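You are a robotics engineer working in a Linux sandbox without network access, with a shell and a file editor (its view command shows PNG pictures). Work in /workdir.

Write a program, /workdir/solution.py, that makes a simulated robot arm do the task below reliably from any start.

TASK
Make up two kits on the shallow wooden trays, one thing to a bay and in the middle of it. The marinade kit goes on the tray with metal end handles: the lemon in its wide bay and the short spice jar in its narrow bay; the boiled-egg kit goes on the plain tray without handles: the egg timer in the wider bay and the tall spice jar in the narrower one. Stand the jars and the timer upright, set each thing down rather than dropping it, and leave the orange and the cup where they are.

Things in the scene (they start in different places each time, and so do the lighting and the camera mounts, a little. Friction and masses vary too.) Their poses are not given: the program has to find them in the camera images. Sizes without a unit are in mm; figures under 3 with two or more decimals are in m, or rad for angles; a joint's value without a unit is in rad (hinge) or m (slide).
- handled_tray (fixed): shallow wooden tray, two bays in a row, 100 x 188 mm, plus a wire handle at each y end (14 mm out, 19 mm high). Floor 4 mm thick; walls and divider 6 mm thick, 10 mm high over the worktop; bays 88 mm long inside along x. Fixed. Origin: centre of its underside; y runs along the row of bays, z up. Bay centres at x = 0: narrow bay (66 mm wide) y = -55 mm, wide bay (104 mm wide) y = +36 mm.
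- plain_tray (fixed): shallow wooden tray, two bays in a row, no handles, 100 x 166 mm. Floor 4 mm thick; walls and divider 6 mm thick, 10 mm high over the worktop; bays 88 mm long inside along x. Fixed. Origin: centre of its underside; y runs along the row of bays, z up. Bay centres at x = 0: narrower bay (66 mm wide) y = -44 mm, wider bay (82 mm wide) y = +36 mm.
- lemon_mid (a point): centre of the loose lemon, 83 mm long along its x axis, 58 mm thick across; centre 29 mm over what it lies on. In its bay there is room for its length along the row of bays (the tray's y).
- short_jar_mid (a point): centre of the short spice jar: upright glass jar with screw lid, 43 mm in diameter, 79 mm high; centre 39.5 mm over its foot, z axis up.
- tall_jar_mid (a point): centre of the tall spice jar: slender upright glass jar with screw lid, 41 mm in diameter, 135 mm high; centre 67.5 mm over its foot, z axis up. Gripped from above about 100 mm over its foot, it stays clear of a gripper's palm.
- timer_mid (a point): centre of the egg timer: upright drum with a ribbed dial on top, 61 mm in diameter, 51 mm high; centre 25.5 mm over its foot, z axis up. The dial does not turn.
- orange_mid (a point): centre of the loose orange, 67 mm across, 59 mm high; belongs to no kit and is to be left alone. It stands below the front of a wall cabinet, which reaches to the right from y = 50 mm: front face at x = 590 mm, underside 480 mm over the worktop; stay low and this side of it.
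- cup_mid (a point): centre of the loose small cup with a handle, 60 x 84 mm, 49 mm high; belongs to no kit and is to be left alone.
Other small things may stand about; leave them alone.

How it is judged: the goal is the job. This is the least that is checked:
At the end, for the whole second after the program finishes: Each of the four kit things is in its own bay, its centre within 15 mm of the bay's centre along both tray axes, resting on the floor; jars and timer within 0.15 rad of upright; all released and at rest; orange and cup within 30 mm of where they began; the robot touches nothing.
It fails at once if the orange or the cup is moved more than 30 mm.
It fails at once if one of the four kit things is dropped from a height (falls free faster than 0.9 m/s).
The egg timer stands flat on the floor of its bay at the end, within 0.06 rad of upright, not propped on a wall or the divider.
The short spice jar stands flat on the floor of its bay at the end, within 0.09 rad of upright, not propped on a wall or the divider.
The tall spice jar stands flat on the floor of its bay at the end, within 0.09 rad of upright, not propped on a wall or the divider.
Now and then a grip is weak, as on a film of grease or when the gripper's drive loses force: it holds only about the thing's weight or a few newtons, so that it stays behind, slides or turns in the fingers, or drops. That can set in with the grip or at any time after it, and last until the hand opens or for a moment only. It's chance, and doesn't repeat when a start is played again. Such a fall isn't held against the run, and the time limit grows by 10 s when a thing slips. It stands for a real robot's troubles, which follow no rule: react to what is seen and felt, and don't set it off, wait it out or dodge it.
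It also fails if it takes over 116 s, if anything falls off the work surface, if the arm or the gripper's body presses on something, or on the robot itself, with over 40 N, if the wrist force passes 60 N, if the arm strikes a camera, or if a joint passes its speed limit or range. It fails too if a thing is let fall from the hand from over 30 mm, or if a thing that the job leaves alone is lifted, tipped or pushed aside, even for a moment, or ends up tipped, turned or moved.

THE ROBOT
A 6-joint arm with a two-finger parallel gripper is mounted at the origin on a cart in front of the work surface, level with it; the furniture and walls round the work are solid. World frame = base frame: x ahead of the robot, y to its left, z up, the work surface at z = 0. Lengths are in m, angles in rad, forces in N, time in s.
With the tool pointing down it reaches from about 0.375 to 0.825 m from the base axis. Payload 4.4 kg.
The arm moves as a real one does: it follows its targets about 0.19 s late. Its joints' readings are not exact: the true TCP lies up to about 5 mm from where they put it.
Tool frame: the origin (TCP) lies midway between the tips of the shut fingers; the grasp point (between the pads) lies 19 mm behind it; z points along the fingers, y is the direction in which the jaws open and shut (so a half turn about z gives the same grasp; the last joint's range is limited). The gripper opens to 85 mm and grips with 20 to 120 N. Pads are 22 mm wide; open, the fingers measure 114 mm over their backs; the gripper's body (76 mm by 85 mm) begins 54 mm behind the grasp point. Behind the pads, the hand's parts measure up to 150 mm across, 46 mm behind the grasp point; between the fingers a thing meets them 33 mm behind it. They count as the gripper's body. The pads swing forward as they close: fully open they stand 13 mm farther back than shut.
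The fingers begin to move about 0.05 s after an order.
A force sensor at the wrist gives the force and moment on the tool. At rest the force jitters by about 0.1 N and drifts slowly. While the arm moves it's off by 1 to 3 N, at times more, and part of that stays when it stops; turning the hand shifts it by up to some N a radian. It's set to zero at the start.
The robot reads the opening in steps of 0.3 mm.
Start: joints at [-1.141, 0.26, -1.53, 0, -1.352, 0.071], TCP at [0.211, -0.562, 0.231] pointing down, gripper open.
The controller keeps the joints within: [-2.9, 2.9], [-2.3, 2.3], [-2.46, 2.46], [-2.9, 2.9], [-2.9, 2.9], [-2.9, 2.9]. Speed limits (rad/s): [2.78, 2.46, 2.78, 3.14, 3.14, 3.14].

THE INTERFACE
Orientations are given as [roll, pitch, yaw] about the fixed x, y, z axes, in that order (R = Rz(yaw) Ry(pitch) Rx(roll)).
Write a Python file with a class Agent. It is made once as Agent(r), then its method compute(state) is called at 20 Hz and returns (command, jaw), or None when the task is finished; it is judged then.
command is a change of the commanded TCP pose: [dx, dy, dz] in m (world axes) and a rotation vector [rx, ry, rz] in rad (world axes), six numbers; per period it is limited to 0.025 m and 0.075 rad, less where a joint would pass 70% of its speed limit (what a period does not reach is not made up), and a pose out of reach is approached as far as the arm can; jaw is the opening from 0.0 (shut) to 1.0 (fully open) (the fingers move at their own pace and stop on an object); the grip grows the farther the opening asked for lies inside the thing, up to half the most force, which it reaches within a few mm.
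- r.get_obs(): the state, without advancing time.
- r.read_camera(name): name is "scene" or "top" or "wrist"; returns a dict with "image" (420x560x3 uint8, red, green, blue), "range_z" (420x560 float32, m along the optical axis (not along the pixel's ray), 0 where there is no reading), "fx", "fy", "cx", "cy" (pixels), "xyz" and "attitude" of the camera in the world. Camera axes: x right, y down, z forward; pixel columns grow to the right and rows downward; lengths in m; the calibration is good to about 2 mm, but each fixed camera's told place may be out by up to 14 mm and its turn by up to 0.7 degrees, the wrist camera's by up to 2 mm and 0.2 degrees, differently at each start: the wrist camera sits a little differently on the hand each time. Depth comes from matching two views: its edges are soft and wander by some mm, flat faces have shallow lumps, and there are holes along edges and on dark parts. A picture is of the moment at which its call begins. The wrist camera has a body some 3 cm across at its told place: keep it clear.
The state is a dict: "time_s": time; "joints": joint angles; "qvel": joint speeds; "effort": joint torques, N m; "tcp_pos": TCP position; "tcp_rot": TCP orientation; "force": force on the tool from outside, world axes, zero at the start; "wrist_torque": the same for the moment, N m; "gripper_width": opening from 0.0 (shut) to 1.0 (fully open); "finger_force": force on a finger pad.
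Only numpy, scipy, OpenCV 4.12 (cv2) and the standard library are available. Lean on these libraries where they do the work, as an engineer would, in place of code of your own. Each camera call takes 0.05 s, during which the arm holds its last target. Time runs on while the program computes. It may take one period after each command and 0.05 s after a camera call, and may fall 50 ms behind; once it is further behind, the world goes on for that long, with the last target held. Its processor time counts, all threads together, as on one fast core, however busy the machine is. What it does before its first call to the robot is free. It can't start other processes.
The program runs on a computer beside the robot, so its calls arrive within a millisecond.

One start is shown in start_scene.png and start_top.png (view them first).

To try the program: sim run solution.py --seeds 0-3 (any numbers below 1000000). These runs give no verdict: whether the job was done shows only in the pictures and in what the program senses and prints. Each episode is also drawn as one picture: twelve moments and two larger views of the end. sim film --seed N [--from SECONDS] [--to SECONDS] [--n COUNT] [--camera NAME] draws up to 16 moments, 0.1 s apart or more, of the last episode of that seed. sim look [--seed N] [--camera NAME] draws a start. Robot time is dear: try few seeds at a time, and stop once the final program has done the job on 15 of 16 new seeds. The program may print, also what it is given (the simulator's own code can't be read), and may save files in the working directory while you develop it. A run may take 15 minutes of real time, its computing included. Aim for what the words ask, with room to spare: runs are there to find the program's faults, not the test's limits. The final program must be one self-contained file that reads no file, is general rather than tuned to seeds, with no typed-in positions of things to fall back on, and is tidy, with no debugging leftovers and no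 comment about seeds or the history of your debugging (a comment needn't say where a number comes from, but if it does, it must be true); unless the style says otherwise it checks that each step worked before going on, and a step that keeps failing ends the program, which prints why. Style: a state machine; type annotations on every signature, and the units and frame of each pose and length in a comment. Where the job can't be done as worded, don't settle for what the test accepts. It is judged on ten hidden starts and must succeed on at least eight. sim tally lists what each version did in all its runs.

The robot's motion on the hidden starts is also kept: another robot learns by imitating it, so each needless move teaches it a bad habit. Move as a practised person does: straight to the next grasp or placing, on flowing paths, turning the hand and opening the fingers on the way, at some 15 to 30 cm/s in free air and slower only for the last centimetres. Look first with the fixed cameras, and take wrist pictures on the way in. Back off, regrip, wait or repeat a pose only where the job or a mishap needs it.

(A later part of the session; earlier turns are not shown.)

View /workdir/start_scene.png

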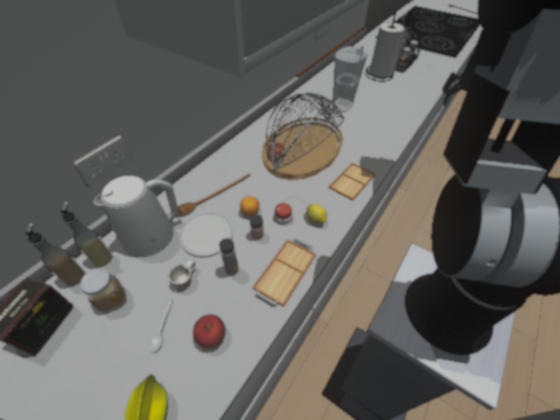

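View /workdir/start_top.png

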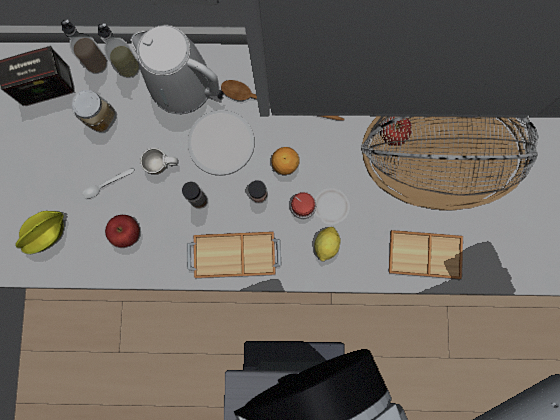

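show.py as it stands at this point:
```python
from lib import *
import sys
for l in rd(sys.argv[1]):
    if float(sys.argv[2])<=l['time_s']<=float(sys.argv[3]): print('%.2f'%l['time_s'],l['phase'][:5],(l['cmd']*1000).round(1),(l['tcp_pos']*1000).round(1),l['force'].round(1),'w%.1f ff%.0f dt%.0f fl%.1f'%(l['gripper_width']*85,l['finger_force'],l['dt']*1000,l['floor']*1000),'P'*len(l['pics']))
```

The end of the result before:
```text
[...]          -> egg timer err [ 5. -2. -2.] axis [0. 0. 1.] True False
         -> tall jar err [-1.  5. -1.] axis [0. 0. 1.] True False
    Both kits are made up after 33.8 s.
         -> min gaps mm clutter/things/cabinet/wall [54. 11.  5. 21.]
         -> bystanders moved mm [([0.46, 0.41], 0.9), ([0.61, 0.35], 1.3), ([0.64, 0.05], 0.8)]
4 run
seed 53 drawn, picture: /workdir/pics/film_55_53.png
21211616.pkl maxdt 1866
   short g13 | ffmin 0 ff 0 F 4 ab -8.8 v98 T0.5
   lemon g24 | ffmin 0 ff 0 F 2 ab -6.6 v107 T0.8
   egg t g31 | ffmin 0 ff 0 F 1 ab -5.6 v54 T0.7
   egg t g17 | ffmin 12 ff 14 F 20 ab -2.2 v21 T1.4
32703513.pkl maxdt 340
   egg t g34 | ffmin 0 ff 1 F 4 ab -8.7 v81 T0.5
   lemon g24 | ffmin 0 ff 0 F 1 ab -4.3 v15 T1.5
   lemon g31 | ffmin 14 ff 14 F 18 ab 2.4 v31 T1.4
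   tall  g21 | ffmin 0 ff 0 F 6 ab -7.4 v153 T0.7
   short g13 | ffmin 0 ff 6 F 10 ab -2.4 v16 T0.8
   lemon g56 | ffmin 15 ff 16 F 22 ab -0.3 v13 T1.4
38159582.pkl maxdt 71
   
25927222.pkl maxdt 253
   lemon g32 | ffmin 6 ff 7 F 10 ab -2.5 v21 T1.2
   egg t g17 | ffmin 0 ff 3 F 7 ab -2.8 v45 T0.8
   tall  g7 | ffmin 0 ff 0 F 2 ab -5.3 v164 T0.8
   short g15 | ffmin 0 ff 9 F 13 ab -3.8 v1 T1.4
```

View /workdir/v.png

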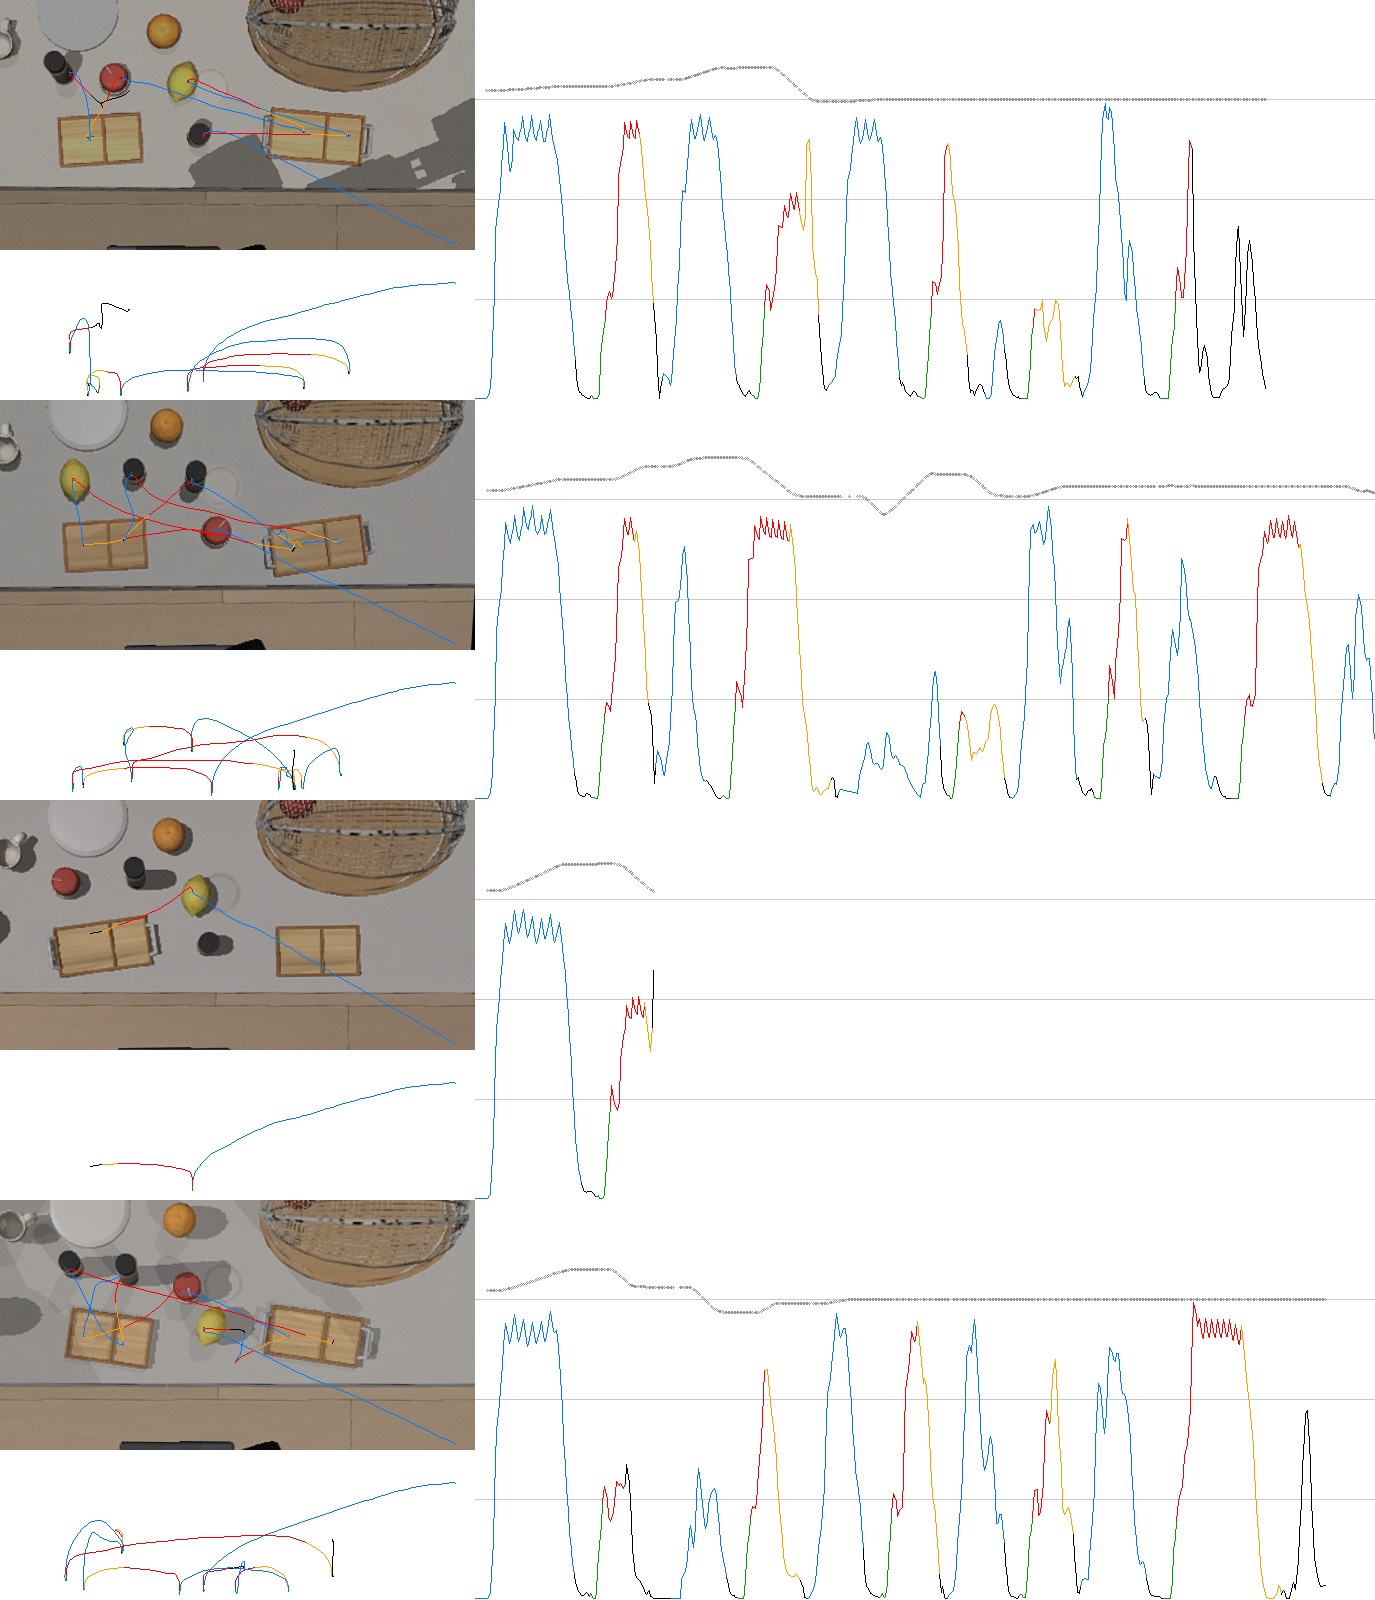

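```bash
cd /workdir && ls logs; cat solution.py | sed -n 1,420p
```

```bash
cd /workdir && cat solution.py | sed -n 420,900p
```

```bash
cd /workdir && cat solution.py | sed -n 900,1250p
```

```bash
cd /workdir && cat solution.py | sed -n 1250,1700p; python3 show.py 59582 5.2 6.1
```

```text
1799224101221211616.pkl
1799224101232703513.pkl
1799224101238159582.pkl
1799224101325927222.pkl
"""Make up the marinade kit and the boiled-egg kit on their trays.

The top camera finds the things and the trays; wrist pictures taken on the move refine them
and watch the thing in the hand. A state machine (Agent) fetches one thing after another.

Units are m, rad, N and s. "World" is the base frame as the arm's own readings give it: x ahead,
y left, z up, the worktop within a few mm of z = 0. "Tool" has its origin at the TCP, z along
the fingers and y along the jaws' travel. Every Pose is in the world frame, and so is every other
position unless its comment names the tool or a tray.
"""
from __future__ import annotations

import itertools
from collections import deque
from dataclasses import dataclass, field, replace
from enum import Enum, auto
from typing import Any, Callable, Iterator

import cv2
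import numpy as np
from scipy import ndimage
from scipy.interpolate import BSpline
from scipy.optimize import least_squares
from scipy.spatial.transform import Rotation

cv2.setNumThreads(1)

Array = np.ndarray
UP = np.array([0.0, 0.0, 1.0])  # world
PERIOD = 0.05  # s

# The arm.
SHOULDER_HEIGHT, UPPER_ARM, FOREARM, WRIST_TO_TCP = 0.345, 0.3758, 0.5142, 0.3652  # m
FOREARM_OFFSET, TOOL_OFFSET = 0.021, 0.0638  # m, to the left of the base axis / back to the right
JOINT_RANGE = np.array([2.9, 2.3, 2.46, 2.9, 2.9, 2.9])  # rad
JOINT_SPEED = np.array([2.78, 2.46, 2.78, 3.14, 3.14, 3.14])  # rad/s
# Plan view of the elbow housing: circles of ELBOW_RADIUS at (ahead, left) of the elbow, m.
ELBOW_OUTLINE = np.array([[0.0, 0.18], [-0.03, 0.18], [-0.055, 0.175], [-0.06, 0.14]])
ELBOW_RADIUS = 0.03  # m
WRIST_HOUSING = np.array([0.0, 0.06, 0.12])  # m along the fifth joint's axis from the tool axis
WRIST_RADIUS = 0.06  # m, of the wrist housing and the forearm

# The hand.
STROKE = 0.085  # m, widest opening
PAD_DEPTH = 0.019  # m from the TCP back to the grasp point
PALM_ROOM = 0.026  # m that a thing may reach behind the grasp point
SQUEEZE = 0.012  # m that the ordered opening lies inside a firmly gripped thing
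# Covering spheres: x, y, z (m, tool), radius (m), share of the opening that is added to y.
HAND = np.array(
    [[0.0, s * 0.011, z, 0.011, s * 0.5] for s in (-1, 1) for z in (-0.012, -0.03)]
    + [[0.0, s * 0.016, -0.05, 0.016, s * 0.5] for s in (-1, 1)]
    + [[0.0, s * 0.02, -0.072, 0.02, s * 0.42] for s in (-1, 1)]
    + [[x, y, -0.088, 0.016, 0.0] for x in (-0.024, 0.024) for y in (-0.022, 0.022)]
    + [[0.0, 0.0, -0.074, 0.022, 0.0], [0.0, 0.0, -0.118, 0.045, 0.0], [0.0, 0.0, -0.18, 0.045, 0.0]]
    + [[0.0, 0.0, -0.26, 0.045, 0.0], [0.078, -0.012, -0.142, 0.022, 0.0]]
)

# The room (m, world).
CABINET_CORNER = np.array([0.59, 0.06, 0.48])  # the cabinet lies ahead, right of and above this
WALL_CORNER = np.array([-0.135, 0.197])  # x, y: a wall lies behind and to the left of this
WORK_AREA = np.array([[0.33, -0.65], [0.74, 0.5]])  # lowest and highest x, y searched

# Clearances kept in free air, m.
THING_MARGIN, ROOM_MARGIN, CARRY_HEIGHT = 0.02, 0.014, 0.04

FREE_SPEED, TURN_SPEED, ACCELERATION = 0.27, 1.25, 0.65  # m/s, rad/s, m/s^2
TOUCH_SPEED = 0.016  # m/s while feeling for the floor of a bay
ARRIVAL_TIME = 0.2  # s, time constant of slowing down, so that the arm does not overshoot
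OVERTRAVEL = 0.008  # m that a set-down may go below the expected floor
TOUCH_FORCE, BUMP_FORCE = 3.5, 12.0  # N at the wrist
# The arm is stiff, so a thing that meets the floor must be able to slide in the fingers.
LIGHT_GRIP, FULL_GRIP = 13.0, 60.0  # N on a pad while setting down, and while carrying
LOOK_INTERVAL, WATCH_INTERVAL = 0.3, 0.2  # s between wrist pictures, empty-handed and carrying
EASING_DISTANCE = 0.075  # m of path before a set-down's end at which the grip is eased
# m from the middle of the bay along each tray axis: on release, and seen later from elsewhere.
BAY_TOLERANCE, LATER_TOLERANCE = 0.008, 0.012
MAX_ATTEMPTS = 6  # per thing
BLOCKED = 10.0  # m of detour: the cost of what cannot be done
TRAY_FLOOR, TRAY_WALL, TRAY_WIDTH, WALL_THICKNESS = 0.004, 0.010, 0.100, 0.006  # m


class Failure(Exception):
    """A step that cannot be made to work."""


def unit(vectors: Array) -> Array:
    return vectors / np.maximum(np.linalg.norm(vectors, axis=-1, keepdims=True), 1e-9)


def angle(a: Array, b: Array) -> float:
    """Angle between two unit vectors, rad."""
    return float(np.arccos(np.clip(a @ b, -1.0, 1.0)))


def swing(a: Array, b: Array) -> Array:
    """The least rotation that takes unit vector a to b, as a matrix."""
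    return Rotation.from_rotvec(unit(np.cross(a, b)) * angle(a, b)).as_matrix()


def spins(angles: Array, axis: Array = UP) -> Array:
    """Rotation matrices for each of the angles (rad) about one unit axis."""
    return Rotation.from_rotvec(np.outer(angles, axis)).as_matrix()


def ease(share: Array) -> Array:
    share = np.clip(share, 0.0, 1.0)
    return share * share * (3.0 - 2.0 * share)


@dataclass(frozen=True)
class Pose:
    """A TCP pose, or a stack of them."""

    pos: Array  # m, world
    rot: Array  # matrix, tool to world

    def __getitem__(self, index: Any) -> Pose:
        return Pose(self.pos[index], self.rot[index])

    def turn_to(self, other: Pose) -> Array:
        """Rotation vector (rad, world) from this orientation to the other's."""
        return Rotation.from_matrix(other.rot @ self.rot.T).as_rotvec()


# ---------------------------------------------------------------------------------------------
# The things and the trays
# ---------------------------------------------------------------------------------------------

class Kind:
    """A kit thing as a solid of revolution, and the bay that it belongs in."""

    CELL, REACH = 0.0005, 0.16  # m: step and half extent of the distance table

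    def __init__(self, name: str, colour: str, tray: str, bay_mm: float, stands: bool, give_mm: float,
                 outline_mm: list[tuple[float, float]]) -> None:
        """outline_mm: (radius, distance from the foot) along the side; bay_mm: y in the tray."""
        self.give = give_mm / 1000.0  # m that the fingers close from first touch to the full grip
        self.name, self.colour, self.tray, self.stands = name, colour, tray, stands
        self.bay = bay_mm / 1000.0  # m, tray frame
        side = np.array(outline_mm) / 1000.0
        self.radius, self.length = side[:, 0].max(), side[-1, 1]  # m
        self.top_radius = side[-1, 0]  # m
        self.rest_height = self.length / 2 if stands else self.radius  # m, centre over its support
        self.opening = min(STROKE, 2 * self.radius + 0.032)  # m, of the hand around it
        outline = np.vstack([[0.0, 0.0], side, [0.0, self.length]]) - [0.0, self.length / 2]

        size = int(2 * self.REACH / self.CELL) + 1
        solid = np.zeros((size, size), np.uint8)
        section = np.vstack([outline, outline[::-1] * [-1, 1]])
        cv2.fillPoly(solid, [np.round((section + self.REACH) / self.CELL).astype(np.int32)], 1)
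        signed = ndimage.distance_transform_edt(1 - solid) - ndimage.distance_transform_edt(solid)
        self.table = ndimage.gaussian_filter(signed, 1.0) * self.CELL

        skin = []
        for start, end in itertools.pairwise(outline):
            outward = unit(np.array([end[1] - start[1], start[0] - end[0]]))
            rings = max(1, round(np.linalg.norm(end - start) / 0.005))
            for r, h in start + np.outer((np.arange(rings) + 0.5) / rings, end - start):
                for a in np.linspace(0, 2 * np.pi, max(3, int(2 * np.pi * r / 0.005)), endpoint=False):
                    c, s = np.cos(a), np.sin(a)
                    skin.append([r * c, r * s, h, outward[0] * c, outward[0] * s, outward[1]])
        self.skin, self.normals = np.hsplit(np.array(skin), 2)  # m / unit, own frame (z = axis)


KINDS = (
    Kind("lemon", "yellow", "handled", 36, False, 2.8,
         [(2, 0), (6, 4.5), (13, 9.5), (20.5, 16.5), (26, 26.5), (28.5, 37), (28.5, 46),
          (26, 56.5), (20.5, 66.5), (13, 73.5), (6, 78.5), (2, 83)]),
    Kind("short jar", "dark", "handled", -55, True, 1.2,
         [(21, 0), (21, 50), (17.5, 57), (17.5, 62), (20, 63), (20, 79)]),
    Kind("egg timer", "red", "plain", 36, True, 2.9, [(30, 0), (30, 20), (28, 22), (25, 50.5)]),
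    Kind("tall jar", "dark", "plain", -44, True, 1.2,
         [(20, 0), (20, 105), (16.5, 112), (16.5, 117), (19.5, 118), (19.5, 135)]),
)


@dataclass(frozen=True)
class Solid:
    """A kit thing at a pose; in the world unless its holder says that it is in the tool frame."""

    kind: Kind
    centre: Array  # m
    axis: Array  # unit vector from foot to top, or along the lemon

    @property
    def fallen(self) -> bool:
        """It should stand but lies on its side (world frame)."""
        return self.kind.stands and angle(self.axis, UP) > 0.6

    def distance(self, points: Array) -> Array:
        """Signed distance (m) of points (m, same frame) from the surface."""
        offset = points - self.centre
        along = offset @ self.axis
        across = np.sqrt(np.maximum(np.einsum("...i,...i", offset, offset) - along**2, 0.0))
        cells = (np.stack([along, across]) + Kind.REACH) / Kind.CELL
        return ndimage.map_coordinates(self.kind.table, cells, order=1, mode="nearest")

    def spheres(self) -> tuple[Array, Array]:
        """Centres and radii (m) of spheres that stand in for it when it is carried."""
        half = max(self.kind.length / 2 - (0.7 if self.kind.stands else 1.0) * self.kind.radius, 0.0)
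        steps = np.linspace(-half, half, int(2 * half / 0.03) + 2)
        return self.centre + np.outer(steps, self.axis), np.full(len(steps), self.kind.radius)

    def to_tool(self, hand: Pose) -> Solid:
        return Solid(self.kind, (self.centre - hand.pos) @ hand.rot, self.axis @ hand.rot)

    def to_world(self, hand: Pose) -> Solid:
        return Solid(self.kind, hand.pos + hand.rot @ self.centre, hand.rot @ self.axis)

    def settled(self, tolerance: float) -> Solid:
        """The same with a lean below the tolerance (rad) put down to noise."""
        if not self.kind.stands:
            return replace(self, axis=unit(self.axis * [1, 1, 0]))
        return replace(self, axis=UP) if angle(self.axis, UP) < tolerance else self


def half_height(kind: Kind, axis_z: Array) -> Array:
    """Height (m) of a thing's centre over its lowest point, given its axis's vertical part."""
    level = np.sqrt(np.maximum(1.0 - axis_z**2, 0.0))
    if kind.stands:
        return np.abs(axis_z) * kind.length / 2 + level * kind.radius
    return np.hypot(axis_z * kind.length / 2, level * kind.radius)


@dataclass
class Thing:
    """What is known about one kit thing."""

    solid: Solid  # world
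    refined: bool = False  # measured by the wrist camera since it last moved
    lost: bool = False
    placed: bool = False
    doubted: bool = False  # the top camera has once missed it in its bay; the wrist camera then decides
    attempts: int = 0


@dataclass
class Tray:
    length: float  # m
    divider: float  # m, y of its middle in the tray frame
    handles: bool
    pose: Array = field(default_factory=lambda: np.zeros(3))  # x, y (m) and yaw (rad), world
    base: float = 0.0  # m, world z of the worktop under it
    refined: bool = False  # measured by the wrist camera

    def axes(self) -> Array:
        """Rotation matrix, tray to world."""
        return spins(self.pose[2:])[0]

    def local(self, points: Array, pose: Array | None = None) -> Array:
        """x, y (m, tray frame) of points (m, world), for its own or a trial pose."""
        x, y, yaw = self.pose if pose is None else pose
        return (points[..., :2] - [x, y]) @ np.array([[np.cos(yaw), -np.sin(yaw)], [np.sin(yaw), np.cos(yaw)]])

    def wall_offsets(self, local: Array) -> Array:
        """Distances (m) of tray-frame points from the middle lines of the side and cross walls."""
        x, y = np.abs(local[..., 0]), local[..., 1]
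        side, end = (TRAY_WIDTH - WALL_THICKNESS) / 2, (self.length - WALL_THICKNESS) / 2
        from_cross = np.minimum(np.abs(np.abs(y) - end), np.abs(y - self.divider))
        return np.stack([np.hypot(x - side, np.maximum(np.abs(y) - end, 0.0)),
                         np.hypot(from_cross, np.maximum(x - side, 0.0))])

    def rim_distance(self, points: Array) -> Array:
        """Rough distance (m) of points (m, world) from the walls and handles."""
        local = self.local(points)
        height = points[..., 2] - self.base
        gap = np.hypot(np.maximum(self.wall_offsets(local).min(0) - WALL_THICKNESS / 2, 0.0),
                       np.maximum(height - TRAY_WALL, 0.0))
        if self.handles:
            beside = np.abs(np.stack([local[..., 0], np.abs(local[..., 1]) - self.length / 2 - 0.006, height]))
            outside = np.maximum(np.moveaxis(beside, 0, -1) - [0.033, 0.009, 0.019], 0.0)
            gap = np.minimum(gap, np.linalg.norm(outside, axis=-1))
        return gap

    def seat(self, kind: Kind) -> Solid:
        """The thing as it should rest in its bay (world)."""
        row = self.axes()[:, 1]
        centre = np.array([*self.pose[:2], self.base + TRAY_FLOOR + kind.rest_height]) + kind.bay * row
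        return Solid(kind, centre, UP if kind.stands else row)

    def holds(self, solid: Solid, tolerance: float = BAY_TOLERANCE) -> bool:
        """Whether the thing rests on the floor, within the tolerance (m) of the middle of its bay."""
        error = np.abs((solid.centre - self.seat(solid.kind).centre) @ self.axes())
        upright = not solid.kind.stands or angle(solid.axis, UP) < 0.1
        return bool(error[:2].max() < tolerance and error[2] < 0.006 and upright)


# ---------------------------------------------------------------------------------------------
# Seeing
# ---------------------------------------------------------------------------------------------

class View:
    """One picture as coloured points (m, world), levelled on the worktop and without the hand."""

    def __init__(self, shot: dict[str, Any], hand: Pose, opening: float, floor: float,
                 shift: Array | None) -> None:
        """shift (m, world) corrects a fixed camera, which is also brought to the height floor (m).

        The wrist camera has no shift, and measures the worktop's height itself.
        """
        self.close = shift is None
        self.tolerance = 0.005 if self.close else 0.01  # m of depth that still count as agreeing
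        self.focal, self.middle = np.array([shot["fx"], shot["fy"]]), np.array([shot["cx"], shot["cy"]])
        self.origin = np.array(shot["xyz"]) + (0.0 if self.close else shift)  # m, world
        self.rot = Rotation.from_euler("xyz", shot["attitude"]).as_matrix()
        self.image = shot["image"]
        self.depth = cv2.medianBlur(shot["range_z"], 3)
        steepness = cv2.morphologyEx(self.depth, cv2.MORPH_GRADIENT, np.ones((3, 3), np.uint8))
        sound = steepness < 14.0 * self.depth / shot["fx"]
        step = 3 if self.close else 1
        rows, columns = (step * index for index in np.nonzero(sound[::step, ::step]))
        depth = self.depth[rows, columns]
        rays = np.column_stack([(columns - shot["cx"]) / shot["fx"] * depth,
                                (rows - shot["cy"]) / shot["fy"] * depth, depth])
        self.floor = floor  # m, world z of the worktop
        worktop = self._level(rays[::7] @ self.rot.T + self.origin)
        colours = self.image[rows, columns].astype(np.float32) + 1.0
        self.white = unit(np.median(colours[::7][worktop], axis=0)) * np.sqrt(3) if worktop.any() else np.ones(3)
        points = rays @ self.rot.T + self.origin
        x, y, z = ((points - hand.pos) @ hand.rot).T
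        slack = 0.004 if self.close else 0.02
        fingers = (np.abs(x) < 0.02 + slack) & (np.abs(y) > opening / 2 - slack) & (z < slack)
        body = (np.abs(x) < 0.05) & (z < slack - 0.052)
        keep = ~((fingers | body) & (np.abs(y) < 0.09)) & (points[:, 0] > 0.3) & (points[:, 2] > -0.03)
        self.points, self.colours = points[keep], colours[keep] / self.white
        self.height = self.points[:, 2] - self.floor  # m over the worktop

    def _level(self, points: Array) -> Array:
        """Correct the camera's pose from the worktop among the points; return which those are."""
        near = (np.abs(points[:, 2]) < (0.012 if self.close else 0.04)) & (points[:, 0] > WORK_AREA[0, 0])
        near &= np.linalg.norm(points[:, :2], axis=1) < 0.9
        if near.sum() < 300:
            return near
        if self.close:
            low = np.percentile(points[near, 2], 20)
            worktop = near & (points[:, 2] < low + 0.0025)
            if abs(low - self.floor) < 0.003 or worktop.sum() > 0.6 * near.sum():
                self.floor = float(np.median(points[worktop, 2]))
            return worktop
        basis = np.column_stack([points[:, :2] - self.origin[:2], np.ones(len(points))])
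        worktop = near
        for band in (0.012, 0.007, 0.005, 0.004):
            plane = np.linalg.lstsq(basis[worktop], points[worktop, 2], rcond=None)[0]
            worktop = near & (np.abs(points[:, 2] - basis @ plane) < band)
        self.rot = swing(unit(np.array([-plane[0], -plane[1], 1.0])), UP) @ self.rot
        self.origin = self.origin + (self.floor - plane[2]) * UP
        return worktop

    def pixels(self, points: Array) -> tuple[Array, Array]:
        """Column and row, and depth (m), of points (m, world)."""
        seen = (points - self.origin) @ self.rot
        return seen[..., :2] / np.maximum(seen[..., 2:], 1e-3) * self.focal + self.middle, seen[..., 2]

    def evidence(self, solid: Solid) -> tuple[float, float]:
        """Shares of the solid's near side that the picture confirms, and that it sees through."""
        frame = swing(UP, solid.axis)
        skin = solid.kind.skin @ frame.T + solid.centre
        facing = np.einsum("ij,ij->i", solid.kind.normals @ frame.T, unit(self.origin - skin)) > 0.45
        pixels, expected = self.pixels(skin[facing])
        columns, rows = np.round(pixels).astype(int).T
        inside = (columns >= 0) & (columns < self.depth.shape[1]) & (rows >= 0) & (rows < self.depth.shape[0])
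        excess = self.depth[rows[inside], columns[inside]] - expected[inside]
        count = max(facing.sum(), 1)
        return (np.abs(excess) < self.tolerance).sum() / count, (excess > 2 * self.tolerance).sum() / count

    def around(self, solid: Solid, reach: float) -> Array:
        """The raised points within reach (m) of a solid."""
        points = self.points[self.height > TRAY_WALL + 0.004]
        points = points[np.abs(points - solid.centre).max(1) < solid.kind.length / 2 + solid.kind.radius + reach]
        return points[solid.distance(points) < reach]


def has_colour(colours: Array, name: str) -> Array:
    red, green, blue = colours.T
    if name == "yellow":
        return (green > 0.83 * red) & (blue < 0.72 * green)
    if name == "red":
        return (green < 0.6 * red) & (blue > 0.65 * green)
    if name == "wood":
        return (red + green) / 2 - blue > 0.04 * (red + green + blue)
    return (colours.max(1) < 85) & (colours.min(1) > 0.7 * colours.max(1))


def fit(start: Solid, points: Array, shifts: Array, turns: Array) -> Solid:
    """Move a solid onto points (m), along the unit vectors in shifts and about those in turns."""
    points = points[::len(points) // 350 + 1]
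    count = len(shifts)
    leans = np.cross(turns, start.axis) if len(turns) else np.zeros((0, 3))

    def moved(x: Array) -> Solid:  # x in mm, and in mm at a lever of 30 mm
        return Solid(start.kind, start.centre + x[:count] @ shifts / 1000, unit(start.axis + x[count:] @ leans / 30))

    def residuals(x: Array) -> Array:
        return np.concatenate([1000 * moved(x).distance(points), 0.1 * x])

    return moved(least_squares(residuals, np.zeros(count + len(turns)), loss="cauchy", f_scale=2.0,
                               x_scale=5.0, max_nfev=14, ftol=2e-3).x)


def fit_free(start: Solid, points: Array, lean_tolerance: float) -> Solid:
    """Fit a loose thing; a lean below the tolerance (rad) is taken for none."""
    turns = swing(UP, start.axis).T[:2] if start.kind.stands else UP[None]
    leaning = fit(start, points, np.eye(3), turns)
    solid = leaning.settled(lean_tolerance)
    return solid if angle(solid.axis, leaning.axis) < 0.02 else fit(solid, points, np.eye(3), np.zeros((0, 3)))


def clusters(view: View, usable: Array) -> list[Array]:
    """Indices of the usable points of each separate raised object in the work area."""
    cell = 0.005  # m
    inside = ((view.points[:, :2] > WORK_AREA[0]) & (view.points[:, :2] < WORK_AREA[1])).all(1)
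    index = np.flatnonzero(usable & inside & (view.height > 0.024) & (view.height < 0.2))
    cells = tuple(((view.points[index, :2] - WORK_AREA[0]) / cell).astype(int).T)
    grid = np.zeros(((WORK_AREA[1] - WORK_AREA[0]) / cell).astype(int) + 2, np.uint8)
    grid[cells] = 1
    grid = cv2.morphologyEx(grid, cv2.MORPH_CLOSE, np.ones((2, 2), np.uint8)) | grid
    labels = cv2.connectedComponents(grid)[1][cells]
    return [index[labels == label] for label in np.flatnonzero(np.bincount(labels, minlength=1) > 30)]
```

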